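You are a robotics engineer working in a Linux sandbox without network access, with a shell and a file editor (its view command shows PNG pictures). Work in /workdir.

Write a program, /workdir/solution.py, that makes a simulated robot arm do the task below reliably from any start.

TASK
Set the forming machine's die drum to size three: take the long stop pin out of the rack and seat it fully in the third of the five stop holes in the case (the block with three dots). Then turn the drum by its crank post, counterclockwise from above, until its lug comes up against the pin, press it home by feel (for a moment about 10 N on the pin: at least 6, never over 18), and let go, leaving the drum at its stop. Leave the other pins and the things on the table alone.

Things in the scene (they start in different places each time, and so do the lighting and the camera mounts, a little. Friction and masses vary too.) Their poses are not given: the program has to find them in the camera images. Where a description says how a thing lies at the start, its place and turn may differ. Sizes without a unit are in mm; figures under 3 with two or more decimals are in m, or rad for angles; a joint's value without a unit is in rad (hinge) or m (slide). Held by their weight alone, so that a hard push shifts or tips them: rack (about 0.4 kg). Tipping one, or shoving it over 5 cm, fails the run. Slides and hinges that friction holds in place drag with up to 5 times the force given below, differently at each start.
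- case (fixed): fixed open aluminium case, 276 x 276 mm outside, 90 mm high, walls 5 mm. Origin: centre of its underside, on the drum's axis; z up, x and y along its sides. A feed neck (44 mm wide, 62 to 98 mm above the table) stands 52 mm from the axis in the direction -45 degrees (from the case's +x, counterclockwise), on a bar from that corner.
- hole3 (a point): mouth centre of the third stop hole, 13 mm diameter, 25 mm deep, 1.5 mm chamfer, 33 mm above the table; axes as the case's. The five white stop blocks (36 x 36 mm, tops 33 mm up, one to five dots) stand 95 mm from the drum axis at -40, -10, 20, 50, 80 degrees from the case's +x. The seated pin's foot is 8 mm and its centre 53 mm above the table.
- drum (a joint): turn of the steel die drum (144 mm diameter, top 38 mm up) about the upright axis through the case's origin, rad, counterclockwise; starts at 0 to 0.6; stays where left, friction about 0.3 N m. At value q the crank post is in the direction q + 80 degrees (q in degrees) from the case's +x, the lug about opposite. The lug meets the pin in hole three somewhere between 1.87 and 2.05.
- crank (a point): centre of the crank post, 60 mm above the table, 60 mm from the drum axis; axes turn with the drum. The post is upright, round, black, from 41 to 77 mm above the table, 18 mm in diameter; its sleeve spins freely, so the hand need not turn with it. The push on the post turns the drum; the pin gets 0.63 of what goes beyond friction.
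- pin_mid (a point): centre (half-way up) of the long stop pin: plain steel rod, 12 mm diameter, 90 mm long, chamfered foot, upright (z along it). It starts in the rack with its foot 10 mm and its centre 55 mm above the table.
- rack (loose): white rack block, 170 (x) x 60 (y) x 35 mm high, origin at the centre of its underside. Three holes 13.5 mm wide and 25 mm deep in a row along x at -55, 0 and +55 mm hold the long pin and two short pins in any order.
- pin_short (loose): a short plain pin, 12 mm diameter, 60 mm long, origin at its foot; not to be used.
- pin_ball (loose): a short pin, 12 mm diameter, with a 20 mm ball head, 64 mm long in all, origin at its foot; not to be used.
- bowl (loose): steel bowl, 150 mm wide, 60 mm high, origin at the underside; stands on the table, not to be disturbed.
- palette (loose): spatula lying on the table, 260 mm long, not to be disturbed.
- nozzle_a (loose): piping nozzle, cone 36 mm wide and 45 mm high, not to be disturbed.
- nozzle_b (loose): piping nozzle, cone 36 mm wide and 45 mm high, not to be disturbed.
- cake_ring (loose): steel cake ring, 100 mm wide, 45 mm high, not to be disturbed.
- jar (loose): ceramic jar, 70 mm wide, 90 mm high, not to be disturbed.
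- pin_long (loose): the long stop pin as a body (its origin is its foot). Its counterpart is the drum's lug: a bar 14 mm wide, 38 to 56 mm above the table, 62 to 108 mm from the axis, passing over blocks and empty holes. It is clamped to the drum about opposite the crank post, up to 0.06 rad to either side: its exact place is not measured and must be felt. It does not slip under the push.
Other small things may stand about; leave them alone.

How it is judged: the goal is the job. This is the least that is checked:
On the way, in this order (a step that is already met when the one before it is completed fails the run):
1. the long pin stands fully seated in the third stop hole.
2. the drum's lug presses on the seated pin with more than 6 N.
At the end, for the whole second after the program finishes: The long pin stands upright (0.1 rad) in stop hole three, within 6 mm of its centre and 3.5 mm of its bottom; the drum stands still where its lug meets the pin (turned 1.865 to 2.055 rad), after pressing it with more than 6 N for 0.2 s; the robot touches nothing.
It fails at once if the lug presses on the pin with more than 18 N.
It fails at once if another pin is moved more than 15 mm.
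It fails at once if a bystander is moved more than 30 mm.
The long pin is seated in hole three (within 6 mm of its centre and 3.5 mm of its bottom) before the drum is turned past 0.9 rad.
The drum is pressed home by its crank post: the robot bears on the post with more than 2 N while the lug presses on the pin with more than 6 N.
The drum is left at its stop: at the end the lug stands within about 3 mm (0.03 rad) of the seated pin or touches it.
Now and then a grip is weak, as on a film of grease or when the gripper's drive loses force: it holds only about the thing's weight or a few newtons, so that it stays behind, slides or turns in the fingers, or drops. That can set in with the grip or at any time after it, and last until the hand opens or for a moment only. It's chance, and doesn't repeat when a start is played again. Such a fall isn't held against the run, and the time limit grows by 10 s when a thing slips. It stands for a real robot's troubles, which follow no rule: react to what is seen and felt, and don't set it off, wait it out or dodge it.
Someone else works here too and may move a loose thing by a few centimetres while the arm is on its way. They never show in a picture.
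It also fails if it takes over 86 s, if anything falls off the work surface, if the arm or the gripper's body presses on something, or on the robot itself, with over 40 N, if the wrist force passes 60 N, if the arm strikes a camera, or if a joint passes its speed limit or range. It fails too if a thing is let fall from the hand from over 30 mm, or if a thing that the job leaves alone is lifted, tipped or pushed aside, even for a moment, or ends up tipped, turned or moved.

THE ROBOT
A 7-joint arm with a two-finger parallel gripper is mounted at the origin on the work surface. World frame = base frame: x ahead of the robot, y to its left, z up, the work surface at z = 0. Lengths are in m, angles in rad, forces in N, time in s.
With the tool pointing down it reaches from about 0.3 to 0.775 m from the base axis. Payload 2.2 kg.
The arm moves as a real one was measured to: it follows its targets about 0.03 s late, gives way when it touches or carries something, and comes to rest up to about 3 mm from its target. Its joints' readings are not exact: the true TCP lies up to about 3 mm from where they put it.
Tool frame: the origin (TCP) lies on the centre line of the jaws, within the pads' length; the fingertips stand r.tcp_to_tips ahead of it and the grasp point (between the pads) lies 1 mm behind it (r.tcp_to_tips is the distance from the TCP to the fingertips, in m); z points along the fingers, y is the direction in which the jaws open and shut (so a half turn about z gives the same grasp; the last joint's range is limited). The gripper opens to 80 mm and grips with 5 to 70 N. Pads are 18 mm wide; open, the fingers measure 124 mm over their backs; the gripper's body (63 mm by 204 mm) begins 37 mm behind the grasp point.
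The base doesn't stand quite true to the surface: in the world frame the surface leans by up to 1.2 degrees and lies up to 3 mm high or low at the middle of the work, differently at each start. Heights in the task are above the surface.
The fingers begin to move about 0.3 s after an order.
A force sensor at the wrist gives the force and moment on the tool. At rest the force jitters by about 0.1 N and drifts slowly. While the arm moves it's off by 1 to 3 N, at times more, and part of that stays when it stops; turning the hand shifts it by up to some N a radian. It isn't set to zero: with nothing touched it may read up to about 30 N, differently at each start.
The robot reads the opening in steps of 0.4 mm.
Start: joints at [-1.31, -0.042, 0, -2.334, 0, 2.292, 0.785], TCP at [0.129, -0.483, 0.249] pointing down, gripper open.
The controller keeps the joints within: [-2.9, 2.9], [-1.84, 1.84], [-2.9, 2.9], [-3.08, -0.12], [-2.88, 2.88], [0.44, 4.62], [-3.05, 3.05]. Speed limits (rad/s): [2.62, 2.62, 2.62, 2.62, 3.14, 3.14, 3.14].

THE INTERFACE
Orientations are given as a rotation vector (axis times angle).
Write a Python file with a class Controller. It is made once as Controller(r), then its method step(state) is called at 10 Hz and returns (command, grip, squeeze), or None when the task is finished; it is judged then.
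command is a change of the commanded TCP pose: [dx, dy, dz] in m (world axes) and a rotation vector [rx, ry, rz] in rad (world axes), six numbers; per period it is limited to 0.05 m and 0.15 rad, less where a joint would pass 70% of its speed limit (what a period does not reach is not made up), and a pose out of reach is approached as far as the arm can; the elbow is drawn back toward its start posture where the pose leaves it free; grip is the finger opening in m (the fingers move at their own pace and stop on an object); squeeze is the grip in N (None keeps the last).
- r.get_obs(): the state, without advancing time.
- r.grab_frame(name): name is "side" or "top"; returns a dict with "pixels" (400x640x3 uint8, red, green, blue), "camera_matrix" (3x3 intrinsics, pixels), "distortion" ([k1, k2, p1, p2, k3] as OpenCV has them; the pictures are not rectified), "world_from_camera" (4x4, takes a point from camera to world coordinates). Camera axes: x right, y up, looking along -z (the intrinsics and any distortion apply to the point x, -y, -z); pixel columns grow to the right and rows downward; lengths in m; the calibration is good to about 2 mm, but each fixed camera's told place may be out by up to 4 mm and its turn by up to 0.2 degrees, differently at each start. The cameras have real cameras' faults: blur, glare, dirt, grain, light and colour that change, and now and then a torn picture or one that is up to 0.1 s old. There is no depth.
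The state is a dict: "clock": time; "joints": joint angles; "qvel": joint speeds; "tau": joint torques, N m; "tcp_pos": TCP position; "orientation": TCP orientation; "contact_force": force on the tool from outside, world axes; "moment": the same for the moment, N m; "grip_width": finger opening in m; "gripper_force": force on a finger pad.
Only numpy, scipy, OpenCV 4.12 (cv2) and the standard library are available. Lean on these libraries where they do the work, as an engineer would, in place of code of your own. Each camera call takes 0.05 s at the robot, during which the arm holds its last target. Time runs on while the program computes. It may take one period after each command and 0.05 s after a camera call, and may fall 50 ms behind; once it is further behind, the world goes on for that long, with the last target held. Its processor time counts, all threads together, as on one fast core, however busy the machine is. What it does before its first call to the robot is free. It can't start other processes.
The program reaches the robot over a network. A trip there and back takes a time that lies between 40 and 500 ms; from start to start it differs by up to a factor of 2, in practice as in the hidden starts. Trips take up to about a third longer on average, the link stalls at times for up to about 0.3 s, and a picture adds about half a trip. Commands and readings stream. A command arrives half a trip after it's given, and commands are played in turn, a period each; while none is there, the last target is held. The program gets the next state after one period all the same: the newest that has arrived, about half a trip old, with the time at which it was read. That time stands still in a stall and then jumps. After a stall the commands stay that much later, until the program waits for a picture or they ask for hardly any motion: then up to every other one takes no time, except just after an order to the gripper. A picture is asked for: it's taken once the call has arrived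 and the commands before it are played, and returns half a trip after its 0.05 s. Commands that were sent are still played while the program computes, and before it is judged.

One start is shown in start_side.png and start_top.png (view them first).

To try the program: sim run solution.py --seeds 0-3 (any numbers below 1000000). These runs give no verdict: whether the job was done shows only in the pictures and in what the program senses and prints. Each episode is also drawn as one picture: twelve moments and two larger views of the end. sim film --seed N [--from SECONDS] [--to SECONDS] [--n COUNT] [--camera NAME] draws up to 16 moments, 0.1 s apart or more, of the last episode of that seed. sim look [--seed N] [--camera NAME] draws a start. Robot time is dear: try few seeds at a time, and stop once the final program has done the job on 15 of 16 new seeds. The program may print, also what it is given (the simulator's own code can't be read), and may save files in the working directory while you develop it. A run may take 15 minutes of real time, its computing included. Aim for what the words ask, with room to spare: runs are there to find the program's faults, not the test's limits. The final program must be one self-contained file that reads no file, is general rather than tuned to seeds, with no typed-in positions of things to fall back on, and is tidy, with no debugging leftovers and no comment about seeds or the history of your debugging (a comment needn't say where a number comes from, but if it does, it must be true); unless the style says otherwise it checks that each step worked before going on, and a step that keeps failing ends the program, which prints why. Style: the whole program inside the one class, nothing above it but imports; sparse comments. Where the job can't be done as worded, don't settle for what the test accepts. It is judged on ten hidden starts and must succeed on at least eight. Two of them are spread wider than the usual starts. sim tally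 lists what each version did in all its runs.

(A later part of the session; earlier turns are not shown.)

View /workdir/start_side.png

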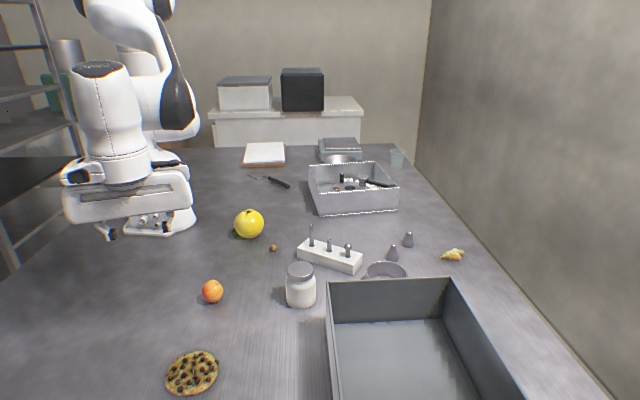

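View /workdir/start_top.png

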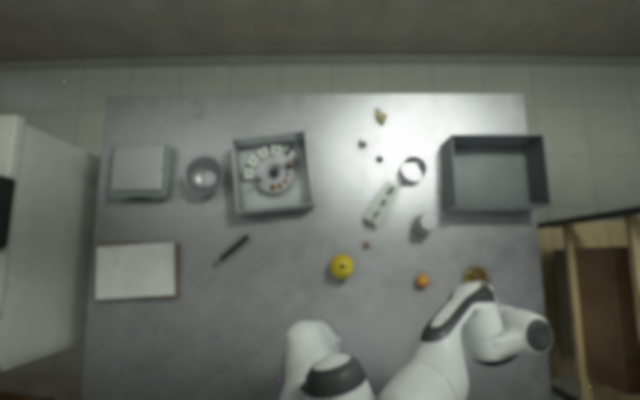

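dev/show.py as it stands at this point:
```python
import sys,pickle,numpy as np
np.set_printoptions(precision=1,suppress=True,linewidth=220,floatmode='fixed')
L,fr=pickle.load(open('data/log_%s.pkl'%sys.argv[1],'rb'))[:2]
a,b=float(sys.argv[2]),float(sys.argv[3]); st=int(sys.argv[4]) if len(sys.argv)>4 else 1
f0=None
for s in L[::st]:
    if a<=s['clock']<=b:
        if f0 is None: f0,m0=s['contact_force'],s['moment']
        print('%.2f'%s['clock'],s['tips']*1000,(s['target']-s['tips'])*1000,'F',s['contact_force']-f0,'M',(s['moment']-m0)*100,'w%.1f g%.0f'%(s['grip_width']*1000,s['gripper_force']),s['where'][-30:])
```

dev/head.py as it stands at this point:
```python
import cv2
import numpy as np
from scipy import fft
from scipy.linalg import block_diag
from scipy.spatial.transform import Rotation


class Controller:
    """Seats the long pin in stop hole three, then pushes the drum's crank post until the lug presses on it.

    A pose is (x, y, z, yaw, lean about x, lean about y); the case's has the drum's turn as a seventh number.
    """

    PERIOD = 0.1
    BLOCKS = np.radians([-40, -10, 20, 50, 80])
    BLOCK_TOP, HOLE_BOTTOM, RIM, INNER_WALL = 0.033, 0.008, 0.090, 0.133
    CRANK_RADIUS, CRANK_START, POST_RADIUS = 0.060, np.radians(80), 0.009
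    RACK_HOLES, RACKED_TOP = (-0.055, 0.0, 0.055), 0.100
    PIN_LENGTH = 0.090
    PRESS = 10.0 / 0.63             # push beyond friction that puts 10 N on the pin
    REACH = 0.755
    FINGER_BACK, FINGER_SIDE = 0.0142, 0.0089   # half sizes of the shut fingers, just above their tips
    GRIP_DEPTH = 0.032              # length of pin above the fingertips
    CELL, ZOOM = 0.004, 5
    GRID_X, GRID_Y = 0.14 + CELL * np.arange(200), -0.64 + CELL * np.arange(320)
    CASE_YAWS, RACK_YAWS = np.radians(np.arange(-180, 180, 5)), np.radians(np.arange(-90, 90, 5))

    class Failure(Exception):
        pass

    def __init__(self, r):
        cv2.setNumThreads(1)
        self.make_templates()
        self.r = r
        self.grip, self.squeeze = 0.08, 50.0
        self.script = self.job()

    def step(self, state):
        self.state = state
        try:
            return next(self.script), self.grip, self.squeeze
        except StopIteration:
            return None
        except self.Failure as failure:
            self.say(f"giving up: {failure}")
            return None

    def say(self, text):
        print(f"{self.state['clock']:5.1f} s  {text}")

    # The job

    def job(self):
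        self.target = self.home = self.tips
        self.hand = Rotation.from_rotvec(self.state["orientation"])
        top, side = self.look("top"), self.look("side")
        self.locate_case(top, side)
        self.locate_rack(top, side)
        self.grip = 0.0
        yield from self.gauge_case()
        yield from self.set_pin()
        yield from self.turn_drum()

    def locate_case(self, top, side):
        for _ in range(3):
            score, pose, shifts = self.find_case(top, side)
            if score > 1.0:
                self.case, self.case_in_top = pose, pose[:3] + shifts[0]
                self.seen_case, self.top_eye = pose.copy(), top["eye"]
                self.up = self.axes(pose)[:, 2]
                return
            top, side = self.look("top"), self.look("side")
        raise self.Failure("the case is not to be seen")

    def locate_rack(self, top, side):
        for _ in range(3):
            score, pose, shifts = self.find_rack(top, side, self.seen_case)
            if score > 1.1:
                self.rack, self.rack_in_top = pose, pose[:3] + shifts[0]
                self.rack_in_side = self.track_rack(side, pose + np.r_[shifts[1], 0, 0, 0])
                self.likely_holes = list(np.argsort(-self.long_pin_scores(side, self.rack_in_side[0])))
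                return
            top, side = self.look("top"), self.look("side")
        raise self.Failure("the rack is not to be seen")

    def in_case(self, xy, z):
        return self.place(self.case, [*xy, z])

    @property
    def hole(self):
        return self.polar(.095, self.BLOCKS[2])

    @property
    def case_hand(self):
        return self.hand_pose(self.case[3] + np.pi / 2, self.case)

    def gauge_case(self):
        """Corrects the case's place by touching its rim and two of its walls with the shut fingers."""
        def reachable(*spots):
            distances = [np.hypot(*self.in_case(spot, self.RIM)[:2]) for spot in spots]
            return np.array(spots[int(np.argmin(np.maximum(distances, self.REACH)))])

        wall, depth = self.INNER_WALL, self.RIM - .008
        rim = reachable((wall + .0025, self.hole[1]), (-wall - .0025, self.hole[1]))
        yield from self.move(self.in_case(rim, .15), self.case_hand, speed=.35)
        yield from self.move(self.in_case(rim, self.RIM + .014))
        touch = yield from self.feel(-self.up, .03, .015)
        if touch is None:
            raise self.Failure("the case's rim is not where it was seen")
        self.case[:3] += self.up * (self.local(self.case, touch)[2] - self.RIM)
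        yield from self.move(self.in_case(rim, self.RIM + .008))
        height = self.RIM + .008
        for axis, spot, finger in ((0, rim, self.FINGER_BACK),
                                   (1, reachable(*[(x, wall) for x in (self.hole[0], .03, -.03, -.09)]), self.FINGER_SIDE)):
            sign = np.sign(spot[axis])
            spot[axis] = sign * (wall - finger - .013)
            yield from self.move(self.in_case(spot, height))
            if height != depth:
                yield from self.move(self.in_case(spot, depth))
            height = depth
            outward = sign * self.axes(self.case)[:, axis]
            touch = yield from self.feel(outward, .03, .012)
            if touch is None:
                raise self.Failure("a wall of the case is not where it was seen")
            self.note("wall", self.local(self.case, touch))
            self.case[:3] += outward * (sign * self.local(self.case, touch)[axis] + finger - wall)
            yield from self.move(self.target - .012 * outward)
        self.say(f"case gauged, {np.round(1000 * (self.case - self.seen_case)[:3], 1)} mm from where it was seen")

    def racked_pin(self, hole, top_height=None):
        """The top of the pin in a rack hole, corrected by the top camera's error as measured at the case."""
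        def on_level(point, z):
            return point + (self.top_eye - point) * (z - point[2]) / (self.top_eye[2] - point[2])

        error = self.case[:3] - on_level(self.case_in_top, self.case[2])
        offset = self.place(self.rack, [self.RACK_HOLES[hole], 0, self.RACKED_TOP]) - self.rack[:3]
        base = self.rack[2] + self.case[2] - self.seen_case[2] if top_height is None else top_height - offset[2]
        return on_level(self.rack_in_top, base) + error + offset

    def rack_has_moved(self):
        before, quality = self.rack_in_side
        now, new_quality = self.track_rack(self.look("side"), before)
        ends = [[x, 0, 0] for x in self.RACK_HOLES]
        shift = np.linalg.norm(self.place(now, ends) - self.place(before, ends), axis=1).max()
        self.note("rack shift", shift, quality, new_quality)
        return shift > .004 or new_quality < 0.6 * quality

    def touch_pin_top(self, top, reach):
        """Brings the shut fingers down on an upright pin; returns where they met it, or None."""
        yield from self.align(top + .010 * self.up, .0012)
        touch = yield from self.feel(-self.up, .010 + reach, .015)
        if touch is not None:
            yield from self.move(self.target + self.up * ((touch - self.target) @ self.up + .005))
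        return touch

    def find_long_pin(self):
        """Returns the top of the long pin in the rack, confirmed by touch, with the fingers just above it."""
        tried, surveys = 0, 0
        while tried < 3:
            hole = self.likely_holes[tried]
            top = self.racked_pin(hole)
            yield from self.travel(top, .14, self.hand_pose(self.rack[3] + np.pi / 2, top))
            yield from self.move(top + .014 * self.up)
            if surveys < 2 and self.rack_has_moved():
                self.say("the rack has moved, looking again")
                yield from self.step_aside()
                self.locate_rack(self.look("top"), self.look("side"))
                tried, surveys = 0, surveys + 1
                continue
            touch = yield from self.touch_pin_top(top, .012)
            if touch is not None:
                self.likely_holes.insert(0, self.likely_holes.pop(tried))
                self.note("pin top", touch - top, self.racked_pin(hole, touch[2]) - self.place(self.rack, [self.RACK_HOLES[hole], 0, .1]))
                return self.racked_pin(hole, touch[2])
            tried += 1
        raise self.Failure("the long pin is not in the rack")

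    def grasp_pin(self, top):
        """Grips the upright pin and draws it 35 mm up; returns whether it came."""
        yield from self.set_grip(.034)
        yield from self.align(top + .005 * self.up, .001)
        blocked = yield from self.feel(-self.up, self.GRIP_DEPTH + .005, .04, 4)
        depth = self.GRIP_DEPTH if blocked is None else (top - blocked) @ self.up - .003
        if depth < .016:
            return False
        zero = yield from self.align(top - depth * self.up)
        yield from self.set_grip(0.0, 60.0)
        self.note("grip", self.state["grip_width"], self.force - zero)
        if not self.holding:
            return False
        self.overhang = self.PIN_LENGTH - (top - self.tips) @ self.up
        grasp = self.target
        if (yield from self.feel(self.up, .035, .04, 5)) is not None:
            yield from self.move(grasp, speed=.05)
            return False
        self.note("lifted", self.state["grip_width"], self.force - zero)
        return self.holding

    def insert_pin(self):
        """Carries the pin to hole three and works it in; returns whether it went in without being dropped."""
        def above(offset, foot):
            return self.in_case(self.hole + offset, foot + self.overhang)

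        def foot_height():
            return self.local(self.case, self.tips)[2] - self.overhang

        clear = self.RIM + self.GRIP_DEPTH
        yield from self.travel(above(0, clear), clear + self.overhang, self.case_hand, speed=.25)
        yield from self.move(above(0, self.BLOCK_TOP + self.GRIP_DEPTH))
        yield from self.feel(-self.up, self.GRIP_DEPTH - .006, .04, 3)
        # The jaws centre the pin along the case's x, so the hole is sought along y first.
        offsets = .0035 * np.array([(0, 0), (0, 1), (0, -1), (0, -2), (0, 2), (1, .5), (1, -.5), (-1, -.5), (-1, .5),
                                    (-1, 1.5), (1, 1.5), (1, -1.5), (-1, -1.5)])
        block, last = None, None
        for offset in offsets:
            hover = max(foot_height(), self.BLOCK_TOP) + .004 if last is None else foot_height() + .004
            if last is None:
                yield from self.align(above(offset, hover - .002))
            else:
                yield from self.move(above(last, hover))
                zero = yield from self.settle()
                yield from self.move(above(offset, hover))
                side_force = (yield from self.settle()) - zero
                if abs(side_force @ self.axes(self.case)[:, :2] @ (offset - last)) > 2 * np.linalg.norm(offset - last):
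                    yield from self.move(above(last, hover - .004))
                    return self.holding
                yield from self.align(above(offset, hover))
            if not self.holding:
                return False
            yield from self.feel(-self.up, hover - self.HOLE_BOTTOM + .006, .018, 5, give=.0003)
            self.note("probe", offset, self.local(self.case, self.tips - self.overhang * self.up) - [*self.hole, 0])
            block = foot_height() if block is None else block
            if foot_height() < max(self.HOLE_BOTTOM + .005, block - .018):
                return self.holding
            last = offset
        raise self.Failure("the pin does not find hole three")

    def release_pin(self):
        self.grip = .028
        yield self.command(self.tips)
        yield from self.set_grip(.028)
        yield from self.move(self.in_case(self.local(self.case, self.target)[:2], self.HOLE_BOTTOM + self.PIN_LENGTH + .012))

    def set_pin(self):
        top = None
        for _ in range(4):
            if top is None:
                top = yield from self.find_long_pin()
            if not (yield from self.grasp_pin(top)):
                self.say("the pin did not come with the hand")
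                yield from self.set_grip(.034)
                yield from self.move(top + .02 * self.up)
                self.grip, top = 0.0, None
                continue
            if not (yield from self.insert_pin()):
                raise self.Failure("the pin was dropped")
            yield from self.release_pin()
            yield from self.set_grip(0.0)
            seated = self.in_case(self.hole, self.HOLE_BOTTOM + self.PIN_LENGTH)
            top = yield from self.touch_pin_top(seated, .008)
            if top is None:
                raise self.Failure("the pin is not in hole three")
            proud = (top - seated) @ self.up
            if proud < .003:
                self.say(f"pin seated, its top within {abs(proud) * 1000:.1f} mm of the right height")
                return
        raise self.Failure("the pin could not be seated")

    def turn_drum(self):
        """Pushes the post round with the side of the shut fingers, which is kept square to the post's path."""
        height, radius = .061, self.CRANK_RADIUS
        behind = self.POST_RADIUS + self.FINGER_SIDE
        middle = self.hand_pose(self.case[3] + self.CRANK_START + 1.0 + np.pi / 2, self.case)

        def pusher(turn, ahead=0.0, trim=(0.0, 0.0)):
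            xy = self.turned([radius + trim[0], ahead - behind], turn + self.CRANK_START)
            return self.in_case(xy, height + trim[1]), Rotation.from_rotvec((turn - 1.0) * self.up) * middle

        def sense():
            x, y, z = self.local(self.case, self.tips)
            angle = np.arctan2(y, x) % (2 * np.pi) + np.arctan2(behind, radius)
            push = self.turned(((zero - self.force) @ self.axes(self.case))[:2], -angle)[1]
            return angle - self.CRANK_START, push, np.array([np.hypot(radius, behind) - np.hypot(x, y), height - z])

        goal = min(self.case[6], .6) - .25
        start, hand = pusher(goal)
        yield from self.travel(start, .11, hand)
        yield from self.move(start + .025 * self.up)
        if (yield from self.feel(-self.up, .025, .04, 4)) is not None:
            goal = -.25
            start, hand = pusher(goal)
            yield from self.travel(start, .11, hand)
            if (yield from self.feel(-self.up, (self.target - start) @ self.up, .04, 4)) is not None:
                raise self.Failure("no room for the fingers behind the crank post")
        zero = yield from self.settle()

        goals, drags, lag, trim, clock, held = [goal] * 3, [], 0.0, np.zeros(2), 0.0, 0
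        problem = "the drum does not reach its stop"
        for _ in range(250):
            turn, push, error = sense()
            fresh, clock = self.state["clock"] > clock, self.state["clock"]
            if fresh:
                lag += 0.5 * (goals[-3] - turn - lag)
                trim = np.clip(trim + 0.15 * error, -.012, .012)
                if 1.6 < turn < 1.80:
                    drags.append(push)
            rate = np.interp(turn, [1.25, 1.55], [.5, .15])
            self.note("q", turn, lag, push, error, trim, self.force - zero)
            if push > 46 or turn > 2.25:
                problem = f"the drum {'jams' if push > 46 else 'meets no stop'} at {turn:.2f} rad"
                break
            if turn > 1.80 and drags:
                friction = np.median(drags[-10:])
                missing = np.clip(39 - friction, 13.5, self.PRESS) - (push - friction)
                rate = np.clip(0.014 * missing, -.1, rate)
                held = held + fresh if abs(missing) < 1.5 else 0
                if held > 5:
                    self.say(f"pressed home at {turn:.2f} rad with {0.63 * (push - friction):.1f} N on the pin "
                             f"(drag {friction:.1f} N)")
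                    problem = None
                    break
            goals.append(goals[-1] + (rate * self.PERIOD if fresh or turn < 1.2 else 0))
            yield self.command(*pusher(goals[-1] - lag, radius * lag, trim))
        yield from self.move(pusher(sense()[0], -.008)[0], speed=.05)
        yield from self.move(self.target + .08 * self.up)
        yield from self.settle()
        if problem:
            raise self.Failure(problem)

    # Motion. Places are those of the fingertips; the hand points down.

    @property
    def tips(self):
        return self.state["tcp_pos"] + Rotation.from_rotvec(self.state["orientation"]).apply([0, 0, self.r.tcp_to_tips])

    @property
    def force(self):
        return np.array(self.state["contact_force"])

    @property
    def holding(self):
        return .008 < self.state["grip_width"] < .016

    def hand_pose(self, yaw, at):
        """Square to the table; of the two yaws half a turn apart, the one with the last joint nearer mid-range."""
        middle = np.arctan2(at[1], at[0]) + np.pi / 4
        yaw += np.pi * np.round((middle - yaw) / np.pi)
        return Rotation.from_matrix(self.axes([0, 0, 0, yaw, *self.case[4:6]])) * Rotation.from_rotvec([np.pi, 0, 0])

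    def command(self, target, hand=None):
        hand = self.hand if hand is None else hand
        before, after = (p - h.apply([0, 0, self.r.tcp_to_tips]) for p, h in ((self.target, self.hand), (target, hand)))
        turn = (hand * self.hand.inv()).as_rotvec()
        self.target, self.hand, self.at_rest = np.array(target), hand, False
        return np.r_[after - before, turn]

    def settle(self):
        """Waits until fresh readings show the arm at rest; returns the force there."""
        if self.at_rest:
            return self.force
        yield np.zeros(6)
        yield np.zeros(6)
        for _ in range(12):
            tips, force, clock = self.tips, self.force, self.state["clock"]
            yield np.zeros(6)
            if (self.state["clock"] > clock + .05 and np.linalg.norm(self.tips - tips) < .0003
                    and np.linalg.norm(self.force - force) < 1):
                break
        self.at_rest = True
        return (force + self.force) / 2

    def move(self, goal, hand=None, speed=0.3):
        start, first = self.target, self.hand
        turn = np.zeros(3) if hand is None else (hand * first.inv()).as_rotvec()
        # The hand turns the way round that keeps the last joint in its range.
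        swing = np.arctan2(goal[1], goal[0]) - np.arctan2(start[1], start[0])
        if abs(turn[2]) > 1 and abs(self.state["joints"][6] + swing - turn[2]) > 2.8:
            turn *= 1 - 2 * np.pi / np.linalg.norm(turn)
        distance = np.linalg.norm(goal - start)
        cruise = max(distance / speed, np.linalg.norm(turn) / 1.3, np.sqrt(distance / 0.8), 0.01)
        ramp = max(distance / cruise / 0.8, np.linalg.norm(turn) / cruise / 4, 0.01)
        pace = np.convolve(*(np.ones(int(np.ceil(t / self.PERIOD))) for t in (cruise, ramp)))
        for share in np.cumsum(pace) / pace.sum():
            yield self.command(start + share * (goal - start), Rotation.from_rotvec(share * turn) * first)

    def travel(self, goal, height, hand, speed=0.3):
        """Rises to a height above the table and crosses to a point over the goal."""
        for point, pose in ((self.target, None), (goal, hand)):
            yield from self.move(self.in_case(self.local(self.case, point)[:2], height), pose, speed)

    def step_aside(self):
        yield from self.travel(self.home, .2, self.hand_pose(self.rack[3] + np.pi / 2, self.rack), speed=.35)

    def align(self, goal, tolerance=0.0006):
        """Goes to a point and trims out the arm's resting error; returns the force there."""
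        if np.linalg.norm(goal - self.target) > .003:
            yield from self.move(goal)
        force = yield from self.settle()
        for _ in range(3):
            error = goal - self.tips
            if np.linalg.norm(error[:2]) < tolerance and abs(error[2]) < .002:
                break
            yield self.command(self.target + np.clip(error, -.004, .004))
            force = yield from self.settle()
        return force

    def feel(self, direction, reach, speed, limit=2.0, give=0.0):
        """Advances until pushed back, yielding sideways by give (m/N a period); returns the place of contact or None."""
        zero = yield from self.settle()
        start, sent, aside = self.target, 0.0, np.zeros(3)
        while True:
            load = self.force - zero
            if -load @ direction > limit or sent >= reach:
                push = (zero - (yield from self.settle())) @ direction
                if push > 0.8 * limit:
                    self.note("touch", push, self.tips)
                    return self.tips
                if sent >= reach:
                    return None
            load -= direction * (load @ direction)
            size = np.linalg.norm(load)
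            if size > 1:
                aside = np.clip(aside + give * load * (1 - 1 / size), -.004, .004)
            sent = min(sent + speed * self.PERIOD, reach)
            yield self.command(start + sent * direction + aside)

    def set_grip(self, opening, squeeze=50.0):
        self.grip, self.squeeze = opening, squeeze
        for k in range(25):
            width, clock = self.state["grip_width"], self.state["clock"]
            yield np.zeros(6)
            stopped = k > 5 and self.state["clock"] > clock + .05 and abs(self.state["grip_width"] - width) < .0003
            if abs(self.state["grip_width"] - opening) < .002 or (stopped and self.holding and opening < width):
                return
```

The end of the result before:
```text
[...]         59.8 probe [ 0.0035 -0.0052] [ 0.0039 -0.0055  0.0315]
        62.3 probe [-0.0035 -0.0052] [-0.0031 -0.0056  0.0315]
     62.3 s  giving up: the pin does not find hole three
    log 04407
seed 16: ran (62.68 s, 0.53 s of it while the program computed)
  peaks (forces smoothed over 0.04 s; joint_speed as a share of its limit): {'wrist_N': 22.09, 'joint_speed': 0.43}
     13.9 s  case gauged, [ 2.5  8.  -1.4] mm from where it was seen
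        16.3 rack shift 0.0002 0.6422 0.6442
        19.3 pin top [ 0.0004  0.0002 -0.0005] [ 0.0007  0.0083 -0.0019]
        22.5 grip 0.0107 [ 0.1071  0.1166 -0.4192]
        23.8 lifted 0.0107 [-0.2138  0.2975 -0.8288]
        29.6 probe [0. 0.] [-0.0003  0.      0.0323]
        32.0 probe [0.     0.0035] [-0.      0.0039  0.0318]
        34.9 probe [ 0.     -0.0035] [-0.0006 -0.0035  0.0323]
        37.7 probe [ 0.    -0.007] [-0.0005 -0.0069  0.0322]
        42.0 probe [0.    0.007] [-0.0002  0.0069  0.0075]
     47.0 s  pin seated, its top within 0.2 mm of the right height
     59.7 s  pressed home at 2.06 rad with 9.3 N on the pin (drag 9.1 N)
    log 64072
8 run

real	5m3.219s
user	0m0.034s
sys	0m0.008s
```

```bash
cd /workdir; cat > dev/an.py <<'E'
import sys,pickle,glob,numpy as np
exec(open('dev/head.py').read()+open('dev/tail.py').read())
np.set_printoptions(precision=1,suppress=True,linewidth=220,floatmode='fixed',sign=' ')
C=Controller.__new__(Controller)
tags=dict(zip([1,2,5,6,7,8,9,10,11,12,13,14,15,16],'68167 17937 04758 39551 28728 09724 39161 55004 59428 89551 16722 97046 04407 64072'.split()))
out={}
for seed,t in tags.items():
    L,fr,notes,V=pickle.load(open(f'data/log_{t}.pkl','rb')); C.__dict__.update(V)
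    if seed<3: C.case[:3]+=C.axes(C.case)[:,0]*.0042
    g=[s for s in L if 'grasp_pin/set_grip' in s['where']][-1]
    ztop=[float(n.split('[')[1].split()[-1].strip(']')) for n in notes if 'touch' in n][3]
    Rg=Rotation.from_rotvec(g['orientation']).as_matrix()
    ins=[s for s in L if 'insert_pin/feel' in s['where'] and .011<C.local(C.case,s['tips'])[2]-V['overhang']<.018]
    off=np.zeros(3)
    if ins:
        s=ins[-1]; off=Rotation.from_rotvec(s['orientation']).as_matrix().T@(C.in_case(C.hole,C.local(C.case,s['tips'])[2])-s['tips'])
    true=g['tips']+Rg@[off[0],0,0]; true[2]=ztop
    h=V['likely_holes'][0]; p=[C.RACK_HOLES[h],0,.1]
    raw=C.place(C.rack,p); o=raw-C.rack[:3]
    lev=lambda pt,eye,z: pt+(eye-pt)*(z-pt[2])/(eye[2]-pt[2])
    side=[f for _,n,f in fr if n=='side'][0]['world_from_camera'][:3,3]
    topo=lev(V['rack_in_top'],V['top_eye'],ztop-o[2])+o
    sido=lev(C.place(V['rack_in_side'][0],p),side,ztop)
    e=lambda a:(a-true)[:2]*1000
    print('%2d'%seed,'ok ' if ins else 'BAD','inhand',off[:2]*1000,'used',e(g['tips']),'raw',e(raw),'top',e(topo),'side',e(sido),'| case raw',(V['seen_case']-C.case)[:3]*1000,'case top',(lev(V['case_in_top'],V['top_eye'],C.case[2])-C.case[:3])[:2]*1000,'dz %.1f'%((raw[2]-ztop)*1000), 'yaws',np.degrees([C.rack[3],C.case[3]]))
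    out[seed]=dict(true=true,case=C.case.copy(),h=h,ok=bool(ins),frames=fr)
pickle.dump(out,open('/tmp/truth.pkl','wb'))
E
python3 dev/an.py; python3 dev/show.py 59428 20.5 32 2; sim film --seed 12 --from 18 --to 32 --n 8 --camera top
```

```text
 1 ok  inhand [-0.3  2.8] used [-0.0  0.3] raw [ 7.5  3.3] top [ 4.3  4.8] side [ 8.0 -7.9] | case raw [ 2.7  4.5 -4.0] case top [-0.3  4.1] dz -5.7 yaws [  3.8  10.4]
20.54 [ 511.3 -230.9   66.0] [0.8 0.4 0.0] F [0.0 0.0 0.0] M [0.0 0.0 0.0] w34.0 g0 set_pin/grasp_pin/feel/settle
20.73 [ 511.8 -231.1   66.3] [ 0.8  0.9 -0.5] F [ 0.0 -0.6  0.3] M [-2.0 -3.4  0.8] w34.0 g0 set_pin/grasp_pin/align
20.94 [ 511.9 -230.8   66.2] [ 0.7  0.6 -0.4] F [-0.2 -0.5  0.3] M [-2.7 -3.4  0.6] w34.0 g0 set_pin/grasp_pin/align/settle
21.14 [ 512.1 -230.5   66.2] [ 0.5  0.3 -0.4] F [ 0.2 -0.1  0.3] M [-0.6 -3.1  0.8] w34.0 g0 set_pin/grasp_pin/set_grip
21.34 [ 512.0 -230.6   66.2] [ 0.6  0.5 -0.4] F [-0.0 -0.2  0.4] M [-1.3 -3.1  0.9] w34.0 g0 set_pin/grasp_pin/set_grip
21.54 [ 512.0 -230.6   66.2] [ 0.6  0.4 -0.4] F [ 0.3 -0.2  0.0] M [-1.3 -2.3  0.5] w33.6 g0 set_pin/grasp_pin/set_grip
21.74 [ 512.0 -230.6   66.2] [ 0.6  0.4 -0.4] F [ 0.2 -0.4  0.1] M [-1.8 -4.7  0.9] w16.6 g0 set_pin/grasp_pin/set_grip
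21.94 [ 512.2 -230.5   66.2] [0.5 0.3 3.6] F [ 0.0 -0.1  0.0] M [-0.3 -0.6  0.3] w10.7 g59 set_pin/grasp_pin/feel
22.14 [ 512.9 -230.7   67.2] [-0.2  0.6 10.6] F [ 0.2 -0.4 -1.1] M [ 1.7 -5.7  2.8] w11.5 g10 set_pin/grasp_pin/feel
22.33 [ 513.6 -231.2   76.7] [-0.9  1.1  9.1] F [ 0.1 -0.1 -0.2] M [ 0.7 -1.5  1.4] w11.5 g10 set_pin/grasp_pin/feel
22.53 [ 513.6 -231.2   84.0] [-0.9  1.0  9.7] F [ 0.2 -0.4 -1.0] M [ 1.0 -2.9  0.4] w11.5 g10 set_pin/grasp_pin/feel
22.74 [ 513.8 -231.3   92.7] [-1.0  1.1  8.1] F [-0.2 -0.6 -0.8] M [-2.9 -4.0  1.5] w11.5 g10 set_pin/grasp_pin/feel
22.94 [ 513.7 -231.2  100.0] [-0.9  1.0  0.8] F [ 0.3 -0.1  0.2] M [-2.5 -3.5  2.1] w11.5 g10 set_pin/grasp_pin/feel/settle
23.14 [ 512.9 -230.9  100.5] [-0.1  0.7  0.2] F [ 0.2 -0.4 -0.6] M [-1.1 -1.9  1.5] w11.5 g10 set_pin/grasp_pin/feel/settle
23.34 [ 512.8 -230.8  100.5] [ 0.1  0.6 14.8] F [ 0.3 -0.3 -0.5] M [-0.9 -4.1  0.9] w11.5 g10 set_pin/insert_pin/travel/move
23.54 [ 513.8 -231.3  110.9] [-0.7  1.0 38.0] F [ 1.0  0.4 -2.3] M [-1.9 -4.0  2.2] w11.5 g10 set_pin/insert_pin/travel/move
23.74 [ 514.2 -231.2  145.8] [-0.9  1.0 27.2] F [ 0.9  0.6 -0.9] M [-2.9 -5.2  2.4] w11.5 g10 set_pin/insert_pin/travel/move
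23.94 [ 513.4 -230.8  173.8] [1.0 5.9 4.0] F [0.1 0.1 0.7] M [-1.3 -1.5  0.6] w11.5 g10 set_pin/insert_pin/travel/move
24.13 [ 514.5 -228.0  177.4] [ 5.8 30.2  0.3] F [-0.2 -1.2 -0.3] M [-13.4   2.3  -1.5] w11.5 g10 set_pin/insert_pin/travel/move
24.34 [ 521.0 -200.4  176.7] [ 8.7 45.7  1.1] F [-0.1 -1.3 -0.9] M [-10.2   2.3  -3.1] w11.5 g10 set_pin/insert_pin/travel/move
24.54 [ 530.4 -155.2  177.3] [ 8.7 43.8  0.4] F [0.2 0.3 0.0] M [-0.3 -0.2  3.1] w11.5 g10 set_pin/insert_pin/travel/move
24.74 [ 539.3 -113.2  177.0] [ 9.1 45.0  0.7] F [-1.2 -1.1  0.4] M [-7.8  0.9  1.6] w11.5 g10 set_pin/insert_pin/travel/move
24.94 [547.1 -69.2 177.8] [10.6 44.2 -0.1] F [ 0.2  0.1 -0.8] M [-4.7  4.2  4.2] w11.5 g10 set_pin/insert_pin/travel/move
25.14 [556.4 -26.4 177.6] [10.7 44.6  0.0] F [ 0.8 -0.5 -0.3] M [-7.9  1.5  3.0] w11.5 g10 set_pin/insert_pin/travel/move
25.34 [565.6  16.7 177.6] [10.8 44.6  0.1] F [ 0.2 -0.9 -0.8] M [-9.5  1.0  3.6] w11.5 g10 set_pin/insert_pin/travel/move
25.54 [574.7  59.8 177.6] [10.0 39.4  0.1] F [-0.8  0.5  0.4] M [-11.0   2.1   5.5] w11.5 g10 set_pin/insert_pin/travel/move
25.74 [583.2  99.3 177.4] [ 5.0 16.1  0.2] F [ 0.6  2.5 -0.0] M [ 3.8 -3.0  8.4] w11.5 g10 set_pin/insert_pin/travel/move
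25.94 [587.4 115.0 177.4] [  0.6   0.4 -18.8] F [0.7 2.0 0.2] M [ 1.6 -2.8  8.5] w11.5 g10 set_pin/insert_pin/move
26.14 [587.1 113.8 163.0] [  0.7   1.7 -36.0] F [0.7 0.7 1.6] M [-13.4  -0.4   5.0] w11.5 g10 set_pin/insert_pin/move
26.34 [586.8 114.5 124.5] [ 1.0  1.0 -3.8] F [ 0.8  0.5 -2.4] M [-9.3  2.9  4.2] w11.5 g10 set_pin/insert_pin/feel/settle
26.54 [588.3 114.1 119.2] [-0.5  1.4  1.5] F [ 0.6  0.6 -0.2] M [-10.1   1.6   5.3] w11.5 g10 set_pin/insert_pin/feel/settle
26.74 [588.1 114.4 120.2] [-0.3  1.1  0.5] F [ 0.7  0.8 -0.4] M [-9.8  1.8  4.9] w11.5 g10 set_pin/insert_pin/feel/settle
26.93 [587.9 114.1 119.6] [-0.1  1.3 -2.9] F [ 0.5  1.0 -0.6] M [-7.7  1.2  4.9] w11.5 g10 set_pin/insert_pin/feel
27.14 [587.5 114.1 118.5] [ 0.2  1.4 -9.9] F [0.6 0.6 0.5] M [-9.7  0.9  4.7] w11.5 g10 set_pin/insert_pin/feel
27.34 [587.2 114.1 108.8] [ 0.4  1.4 -8.2] F [ 0.4  0.9 -0.8] M [-9.8  0.1  5.5] w11.5 g10 set_pin/insert_pin/feel
27.54 [587.2 114.0 101.6] [ 0.4  1.4 -7.0] F [ 0.5  0.8 -0.6] M [-9.3  0.4  5.0] w11.5 g10 set_pin/insert_pin/feel
27.74 [587.1 114.1  94.3] [0.6 1.4 0.3] F [ 0.2  0.8 -0.7] M [-10.0   1.8   4.0] w11.5 g10 set_pin/insert_pin/feel/settle
27.94 [587.6 114.2  94.0] [0.0 1.3 0.7] F [ 0.5  1.2 -0.4] M [-7.7 -0.2  6.2] w11.5 g10 set_pin/insert_pin/feel/settle
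28.13 [587.5 114.2  93.7] [0.2 2.5 2.9] F [ 0.4  0.8 -0.4] M [-9.2  0.9  5.4] w11.5 g10 et_pin/insert_pin/align/settle
28.34 [588.2 116.0  96.3] [-0.5  0.7  0.3] F [ 0.4  1.4 -0.2] M [-5.1  0.7  6.2] w11.5 g10 et_pin/insert_pin/align/settle
28.54 [588.1 115.3  96.1] [-0.3  1.5  0.5] F [ 0.7  1.2 -0.1] M [-11.0  -0.3   4.1] w11.5 g10 et_pin/insert_pin/align/settle
28.74 [587.9 115.6  96.0] [-0.2  1.1 -2.9] F [ 0.5  1.1 -0.3] M [-7.8 -1.5  5.6] w11.5 g10 set_pin/insert_pin/feel
28.94 [587.3 115.3  94.1] [ 0.4  1.5 -4.7] F [ 0.7  0.8 -0.4] M [-9.6  1.3  4.5] w11.5 g10 set_pin/insert_pin/feel
29.14 [587.2 115.3  89.8] [ 0.5  1.4 -3.9] F [ 0.5  1.0 -0.7] M [-8.5  0.1  4.1] w11.5 g10 set_pin/insert_pin/feel
29.34 [587.1 115.3  86.6] [ 0.6  1.5 -4.3] F [ 0.6  1.0 -0.1] M [-11.6  -1.1   5.5] w11.5 g10 set_pin/insert_pin/feel
29.54 [587.1 115.1  82.9] [ 0.5  1.7 -4.3] F [1.0 0.8 0.0] M [-14.5 -13.3   3.5] w11.5 g10 set_pin/insert_pin/feel
29.74 [587.1 115.1  79.3] [ 0.5  1.7 -4.3] F [ 0.9  0.8 -0.4] M [-14.6 -14.7   6.4] w11.5 g10 set_pin/insert_pin/feel
29.93 [587.1 115.0  75.9] [ 0.5  1.7 -4.5] F [ 1.2  0.2 -0.2] M [-18.2 -15.6   4.3] w11.5 g10 set_pin/insert_pin/feel
30.14 [587.1 115.0  72.2] [ 0.5  1.8 -4.3] F [ 0.8  0.5 -0.3] M [-18.0 -16.6   4.0] w11.5 g10 set_pin/insert_pin/feel
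30.34 [587.1 114.9  68.6] [ 0.4  1.8 -4.4] F [ 1.0  0.2 -0.3] M [-17.5 -16.1   4.6] w11.5 g10 set_pin/insert_pin/feel
30.54 [587.1 114.9  65.0] [ 0.5  1.8 -4.4] F [1.5 0.6 0.1] M [-21.9 -18.0   3.6] w11.5 g10 set_pin/insert_pin/feel
30.74 [587.3 115.0  61.9] [ 0.2  1.7 -4.8] F [1.2 0.6 1.2] M [-16.2 -12.3   6.3] w11.5 g10 set_pin/insert_pin/feel
30.93 [587.7 115.1  59.3] [-0.2  1.6 -2.9] F [0.5 0.7 3.5] M [-14.0  13.1   5.9] w10.7 g60 set_pin/insert_pin/feel/settle
31.14 [587.8 115.2  59.3] [-0.3  1.5 -2.9] F [0.2 0.3 5.3] M [-21.0  15.9   4.5] w10.7 g60 set_pin/insert_pin/feel/settle
31.34 [587.8 115.2  59.3] [-0.0  0.0 -0.0] F [-0.2  0.4  5.4] M [-19.2  18.5   4.7] w10.7 g60 set_pin/release_pin/set_grip
31.54 [588.2 114.1  59.4] [-0.4  1.1 -0.1] F [0.2 1.5 1.6] M [7.7 7.0 4.4] w10.7 g50 set_pin/release_pin/set_grip
31.74 [588.2 114.0  59.4] [-0.4  1.2 -0.1] F [0.7 1.0 0.2] M [-9.5  0.2  5.7] w18.6 g0 set_pin/release_pin/set_grip
31.94 [588.2 114.0  59.4] [-0.3  1.2 16.0] F [0.9 1.0 0.2] M [-8.0 -1.0  5.2] w27.7 g0 set_pin/release_pin/move
picture: /workdir/pics/part_0_12.png
Traceback (most recent call last):
  File "/workdir/dev/an.py", line 11, in <module>
    ztop=[float(n.split('[')[1].split()[-1].strip(']')) for n in notes if 'touch' in n][3]
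          ~~~~~^^^^^^^^^^^^^^^^^^^^^^^^^^^^^^^^^^^^^^^^
ValueError: could not convert string to float: ''
```

```bash
cd /workdir; sed -i "s/n.split('\[')\[1\].split()\[-1\].strip('\]')/n.split('[')[1].strip('] ').split()[-1]/" dev/an.py; python3 dev/an.py
```

View /workdir/pics/part_0_12.png

```text
 1 ok  inhand [-0.3  2.8] used [-0.0  0.3] raw [ 7.5  3.3] top [ 4.3  4.8] side [ 8.0 -7.9] | case raw [ 2.7  4.5 -4.0] case top [-0.3  4.1] dz -5.7 yaws [  3.8  10.4]
 2 ok  inhand [ 1.0  2.2] used [-0.5 -0.9] raw [ 7.0 -5.2] top [ 8.5 -5.8] side [ 6.0 -4.8] | case raw [ 3.8 -3.0  0.1] case top [ 5.7 -2.9] dz 1.6 yaws [-30.1 -22.8]
 5 ok  inhand [ 1.3 -1.1] used [-0.5  1.2] raw [ 0.4 -1.6] top [ 0.2 -1.7] side [ 0.9  0.2] | case raw [-0.3 -2.4 -1.5] case top [ 0.3 -2.0] dz 2.3 yaws [ 23.7   2.7]
 6 ok  inhand [ 0.4  0.7] used [-0.1 -0.4] raw [ 0.0 -2.2] top [-0.0 -3.1] side [ 1.9 -0.2] | case raw [ 0.1 -3.2  2.5] case top [-0.4 -3.2] dz 4.9 yaws [-14.3 -12.8]
 7 ok  inhand [-1.3 -0.1] used [-0.0  1.3] raw [-4.8 -4.8] top [-4.4 -4.4] side [-3.1  2.1] | case raw [-4.2 -5.3  1.7] case top [-4.7 -5.4] dz 5.4 yaws [ 0.5  7.4]
 8 ok  inhand [-4.1  1.3] used [-0.1  4.1] raw [ 1.7 -0.6] top [ 0.7  0.4] side [ 2.7 -4.4] | case raw [ 0.8 -4.0  0.8] case top [ 1.0 -4.1] dz 1.9 yaws [ 1.7  9.4]
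 9 ok  inhand [ 0.2 -1.1] used [-0.0  0.2] raw [ 3.5 -1.0] top [ 6.9 -0.7] side [ 0.0 -2.7] | case raw [ 6.5 -2.1 -2.6] case top [ 6.8 -1.2] dz -1.1 yaws [13.3 -0.1]
10 ok  inhand [ 3.9 -0.1] used [-1.2  3.7] raw [-1.4 -1.4] top [-1.2 -2.0] side [-1.8  6.1] | case raw [-1.7 -5.6  5.8] case top [-1.0 -5.7] dz 5.5 yaws [ 17.5 -23.9]
11 ok  inhand [ 0.7  0.1] used [-0.4  0.5] raw [ 0.8 -1.2] top [-1.3 -2.2] side [ 4.5  4.8] | case raw [-0.9 -2.8  1.9] case top [-1.1 -2.4] dz 2.7 yaws [ 39.5 -23.3]
12 BAD inhand [ 0.0  0.0] used [ 0.0  0.0] raw [-0.4 -2.5] top [ 0.2 -0.5] side [-2.3 -9.4] | case raw [-2.6 -1.1  1.7] case top [ 1.1 -1.3] dz -0.5 yaws [-25.7 -12.2]
13 ok  inhand [-3.5  0.7] used [-0.3  3.5] raw [ 0.9  0.5] top [ 2.8  0.8] side [-0.6  0.7] | case raw [ 0.4 -3.0 -0.9] case top [ 2.8 -2.7] dz 1.5 yaws [ 4.2 -4.9]
14 ok  inhand [-0.8  0.1] used [ 0.2  0.7] raw [-2.4 -0.4] top [-2.9  1.1] side [-1.7 -6.3] | case raw [-3.4  0.1  3.5] case top [-3.1  0.0] dz 0.0 yaws [-15.4 -18.0]
15 BAD inhand [ 0.0  0.0] used [ 0.0  0.0] raw [ 3.4 -4.2] top [ 0.3 -2.5] side [ 5.8 -8.1] | case raw [-0.4 -2.2  0.7] case top [-0.3 -2.5] dz -0.5 yaws [ 14.3 -25.7]
16 ok  inhand [-6.9  0.7] used [-2.3  6.5] raw [-3.0 -1.9] top [-5.0 -1.6] side [-0.1  0.8] | case raw [-2.5 -8.0  1.4] case top [-2.7 -8.0] dz 1.9 yaws [19.8 -2.1]
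```

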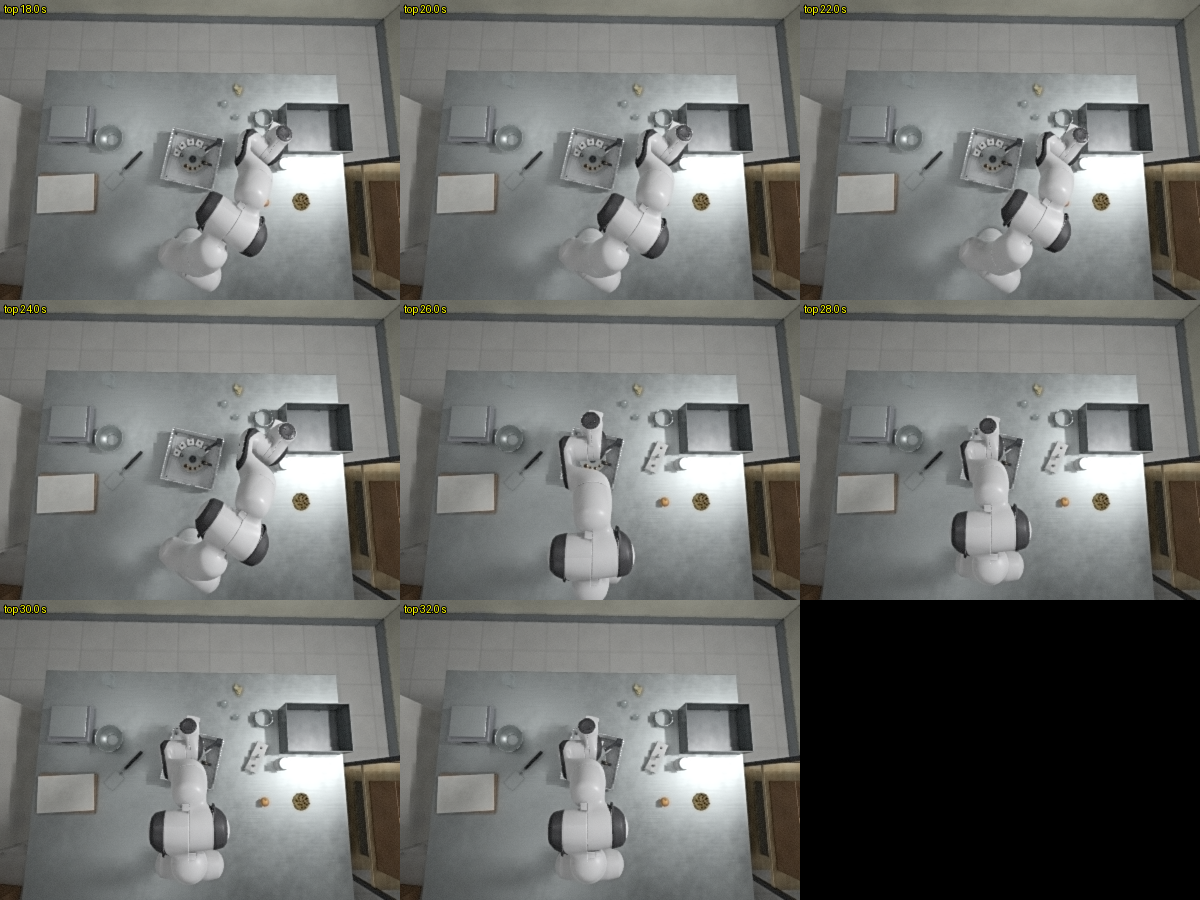

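```bash
cd /workdir; python3 - <<'E'
import pickle,numpy as np
np.set_printoptions(precision=3,suppress=True,linewidth=220)
for t in ['89551','04407','59428']:
    L=pickle.load(open(f'data/log_{t}.pkl','rb'))[0]
    print(np.array([s['gripper_force'] for s in L if 8<s['clock']<25]))
E
python3 dev/show.py 89551 17 24 2
```

```text
[ 0.     0.     0.     0.     0.     0.     0.     0.     0.     0.     0.     0.     0.     0.     0.     0.     0.085  2.12   2.836  3.616  3.633  3.662  3.579  0.413  0.     0.     0.     0.     0.     0.     0.
  0.     0.     0.     0.     0.     0.     0.     0.     0.     0.     0.     0.     0.     0.     0.     0.     0.     0.     1.174  1.754  2.656  3.018  3.01   3.008  2.434  0.049  0.     0.     0.     0.     0.
  0.     0.     0.     0.     0.     0.     0.     0.     0.     0.     0.     0.     0.     0.     0.     0.     0.     0.     0.     0.     0.     0.     0.     0.     0.     0.     0.     0.     0.     0.     0.
  0.     0.     0.     0.002  1.005  1.975  2.264  2.264  0.433  0.     0.     0.     0.     0.     0.     0.     0.     0.     0.     0.     0.     0.     0.     0.     0.     0.     0.     0.     0.02   0.015  0.013
  0.012  0.013  0.014  0.014  0.013  0.     0.     0.     0.     0.     0.     1.281  1.187 57.604 57.595 57.585 57.571 57.596 57.59  57.58  57.58  57.587 57.559 57.561 57.559 57.559 57.56  57.56  57.562 57.561 57.562
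 57.559 57.561 57.56  57.559 57.554 57.552 57.554 57.554 57.559 57.561]
[ 0.     0.     0.     0.     0.     0.     0.     0.     0.     0.     0.     0.     0.     0.     0.     0.     0.     0.014  1.483  2.267  3.379  4.217  4.218  4.27   4.366  4.286  1.809  0.     0.     0.     0.
  0.     0.     0.     0.     0.     0.     0.     0.     0.     0.     0.     0.     0.     0.     0.     0.     0.     0.     0.     0.     0.     0.     0.029  1.431  2.444  3.244  3.892  3.917  3.63   1.609  0.
  0.     0.     0.     0.     0.     0.     0.     0.     0.     0.     0.     0.     0.     0.     0.     0.     0.     0.     0.     0.     0.     0.     0.     0.     0.     0.     0.     0.     0.     0.     0.
  0.     0.     0.     0.     0.994  2.136  2.188  2.189  2.184  0.836  0.     0.     0.     0.     0.     0.     0.     0.     0.     0.     0.     0.     0.     0.     0.     0.     0.     0.     0.     0.     0.
  0.     0.     0.     0.     0.     0.     0.     0.     0.     0.     0.     0.     0.     0.     0.384 57.222 57.172 57.17  57.165 57.182 57.192 57.186 57.184 57.196 57.181 57.184 57.181 57.18  57.184 57.183 57.182
 57.18  57.183 57.184 57.183 57.183 57.183 57.178 57.172 57.175 57.176]
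[ 0.     0.     0.     0.     0.     0.     0.     0.     0.     0.     0.     0.     0.     1.172  1.596  1.834  1.958  1.509  0.     0.     0.     0.     0.     0.     0.     0.     0.     0.     0.     0.     0.
  0.     0.     0.     0.     0.     0.     0.     0.     0.     0.     0.     0.     0.     0.     0.     1.056  2.002  2.375  2.377  2.393  2.296  0.601  0.     0.     0.     0.     0.     0.     0.     0.     0.
  0.     0.     0.     0.     0.     0.     0.     0.     0.     0.     0.     0.     0.     0.     0.     0.     0.     0.     0.     0.     0.     0.     0.     0.     0.     0.     0.     0.     0.     0.     0.
  0.     0.     1.931  2.749  2.877  3.09   0.001  0.     0.     0.     0.     0.     0.     0.     0.     0.     0.     0.     0.     0.     0.     0.     0.     0.     0.     0.     0.     0.     0.     0.     0.
  0.     0.     0.     0.     0.     0.     0.     0.     0.     0.057 59.485 59.478 12.394  9.917  9.885  9.884  9.884  9.884  9.884  9.884  9.884  9.884  9.884  9.884  9.884  9.884  9.884  9.884  9.884  9.884  9.884
  9.884  9.884  9.884  9.884  9.884  9.884  9.884  9.884  9.884  9.884  9.884]
17.22 [ 502.3 -364.9  112.6] [ 0.1  0.3 -1.2] F [0.0 0.0 0.0] M [0.0 0.0 0.0] w0.4 g0 pin/touch_pin_top/align/settle
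17.42 [ 502.5 -365.6  111.1] [-0.0  0.9  0.3] F [-0.1 -0.3  0.4] M [-5.5 -1.6 -0.9] w0.4 g0 pin/touch_pin_top/align/settle
17.62 [ 502.5 -365.4  110.9] [-0.1  0.7 -2.4] F [-0.0 -0.3  0.3] M [-3.0  0.3 -0.7] w0.4 g0 nd_long_pin/touch_pin_top/feel
17.82 [ 502.4 -365.4  109.2] [ 0.1  0.6 -3.8] F [-0.1 -0.6  0.6] M [-5.0 -1.7 -1.0] w0.4 g0 nd_long_pin/touch_pin_top/feel
18.01 [ 502.4 -365.4  105.6] [ 0.1  0.5 -3.1] F [ 0.2 -0.2  0.6] M [-2.0 -1.9 -1.4] w0.4 g0 nd_long_pin/touch_pin_top/feel
18.22 [ 502.8 -365.6  104.0] [-0.3  0.8 -3.0] F [ 0.1 -0.2  3.1] M [-5.0 -4.2 -1.4] w0.4 g1 _pin/touch_pin_top/feel/settle
18.42 [ 503.0 -365.7  103.7] [-0.4  0.8 -2.8] F [0.1 0.1 4.8] M [-3.3 -5.3 -0.3] w0.4 g2 _pin/touch_pin_top/feel/settle
18.62 [ 503.3 -366.0  104.2] [-0.8  1.3  4.6] F [ 0.1 -0.4  1.0] M [-3.6 -2.7 -1.3] w0.4 g0 set_pin/grasp_pin/set_grip
18.82 [ 503.3 -366.0  109.9] [-0.8  1.3 -1.2] F [ 0.1 -0.1  1.4] M [-1.8  0.0 -1.3] w0.4 g0 set_pin/grasp_pin/set_grip
19.01 [ 502.6 -365.5  109.0] [-0.1  0.8 -0.3] F [ 0.5 -0.2  0.6] M [-2.9 -0.9 -0.5] w2.8 g0 set_pin/grasp_pin/set_grip
19.22 [ 502.5 -365.4  109.0] [-0.1  0.7 -0.2] F [ 0.2 -0.2  0.4] M [-2.4  1.2 -1.6] w22.1 g0 set_pin/grasp_pin/set_grip
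19.42 [ 502.5 -365.4  108.9] [-0.0  0.7 -0.2] F [ 0.3 -0.2  0.3] M [-3.2  1.0 -1.5] w33.6 g0 set_pin/grasp_pin/align/settle
19.62 [ 502.5 -365.4  108.8] [-0.0  0.7 -0.1] F [ 0.3 -0.0  0.8] M [-3.8  0.3 -1.6] w34.0 g0 set_pin/grasp_pin/align/settle
19.82 [ 502.5 -365.3  108.8] [-0.3  1.9 -0.1] F [ 0.5 -0.4  0.5] M [-6.0  1.1 -2.2] w34.0 g0 set_pin/grasp_pin/align/settle
20.02 [ 503.0 -364.2  108.5] [-0.8  0.8  0.2] F [ 0.2 -0.1  0.4] M [-1.4 -2.4 -0.3] w34.0 g0 set_pin/grasp_pin/align/settle
20.21 [ 502.7 -364.7  108.5] [-0.4  1.2 -3.8] F [ 0.2 -0.4  0.4] M [-3.1  1.4 -1.3] w34.0 g0 set_pin/grasp_pin/feel
20.41 [ 502.2 -364.0  106.0] [ 0.1  0.3 -9.3] F [-0.1 -0.0  1.3] M [-1.1  0.7 -0.3] w34.0 g0 set_pin/grasp_pin/feel
20.62 [ 501.8 -364.1   95.2] [ 0.6  0.3 -6.5] F [ 0.6 -0.7 -0.1] M [-2.9 -1.9 -1.9] w34.0 g0 set_pin/grasp_pin/feel
20.82 [ 501.7 -364.0   88.4] [ 0.7  0.0 -7.7] F [ 0.2 -0.5  0.6] M [-1.5 -2.5 -1.9] w34.0 g0 set_pin/grasp_pin/feel
21.02 [ 501.8 -364.2   79.8] [ 0.7  0.1 -7.1] F [0.2 0.3 0.3] M [-2.5 -0.1 -0.9] w34.0 g0 set_pin/grasp_pin/feel
21.22 [ 501.9 -364.4   72.4] [ 0.6  0.3 -0.7] F [-0.1 -0.2  0.2] M [-3.1 -0.1 -0.7] w34.0 g0 set_pin/grasp_pin/feel/settle
21.42 [ 502.6 -364.9   71.7] [-0.1  0.8 -0.1] F [0.3 0.0 0.9] M [-4.1 -1.2 -0.7] w34.0 g0 set_pin/grasp_pin/feel/settle
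21.62 [ 502.7 -364.9   71.8] [-0.1  0.8 -0.1] F [ 0.4 -0.4  0.3] M [-3.3 -1.5 -0.2] w34.0 g0 set_pin/grasp_pin/set_grip
21.82 [ 502.7 -364.9   71.8] [-0.1  0.8 -0.1] F [ 0.1 -0.1  0.6] M [-3.6 -1.8 -0.6] w34.0 g0 set_pin/grasp_pin/set_grip
22.02 [ 502.8 -365.0   71.9] [-0.3  0.8 -0.2] F [ 2.0 -1.2  0.5] M [-22.6 -46.9   1.6] w22.5 g1 set_pin/grasp_pin/set_grip
22.22 [ 503.1 -365.1   72.1] [-0.5  1.0 -0.4] F [0.1 0.3 2.3] M [ 5.8  9.3 -0.5] w9.5 g58 set_pin/grasp_pin/set_grip
22.42 [ 503.1 -365.1   72.3] [-0.6  1.2  7.4] F [-0.3  0.1 -0.7] M [ 4.2  7.2 -2.7] w9.5 g58 set_pin/grasp_pin/feel
22.62 [ 503.2 -365.3   79.6] [-0.8  1.5  8.1] F [-0.5  0.1 -0.8] M [10.5 15.9 -2.4] w9.5 g58 set_pin/grasp_pin/feel
22.82 [ 503.0 -365.0   88.2] [-0.7  1.4  7.5] F [-0.2 -0.0 -0.7] M [ 6.2 12.7 -1.1] w9.5 g58 set_pin/grasp_pin/feel
23.02 [ 503.1 -365.0   95.8] [-0.8  1.5  7.8] F [ 0.4 -0.3 -0.1] M [-1.8  0.9 -1.8] w9.5 g58 set_pin/grasp_pin/feel
23.22 [ 503.3 -364.9  104.2] [-1.1  1.5  2.5] F [-0.4 -0.2 -0.0] M [-3.1 -1.2 -0.0] w9.5 g58 set_pin/grasp_pin/feel/settle
23.42 [ 502.9 -364.6  106.7] [-0.6  1.1 -0.0] F [-0.0 -0.2 -0.3] M [-3.1  0.0 -1.1] w9.5 g58 set_pin/grasp_pin/feel/settle
23.62 [ 502.5 -364.3  106.3] [-0.3  0.9  5.5] F [ 0.4 -0.4 -0.4] M [-1.5 -1.9  0.1] w9.5 g58 set_pin/insert_pin/travel/move
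23.82 [ 503.2 -364.8  111.2] [-1.3  1.9 25.9] F [-0.0 -0.5 -1.7] M [-2.3 -0.9 -1.8] w9.5 g58 set_pin/insert_pin/travel/move
```

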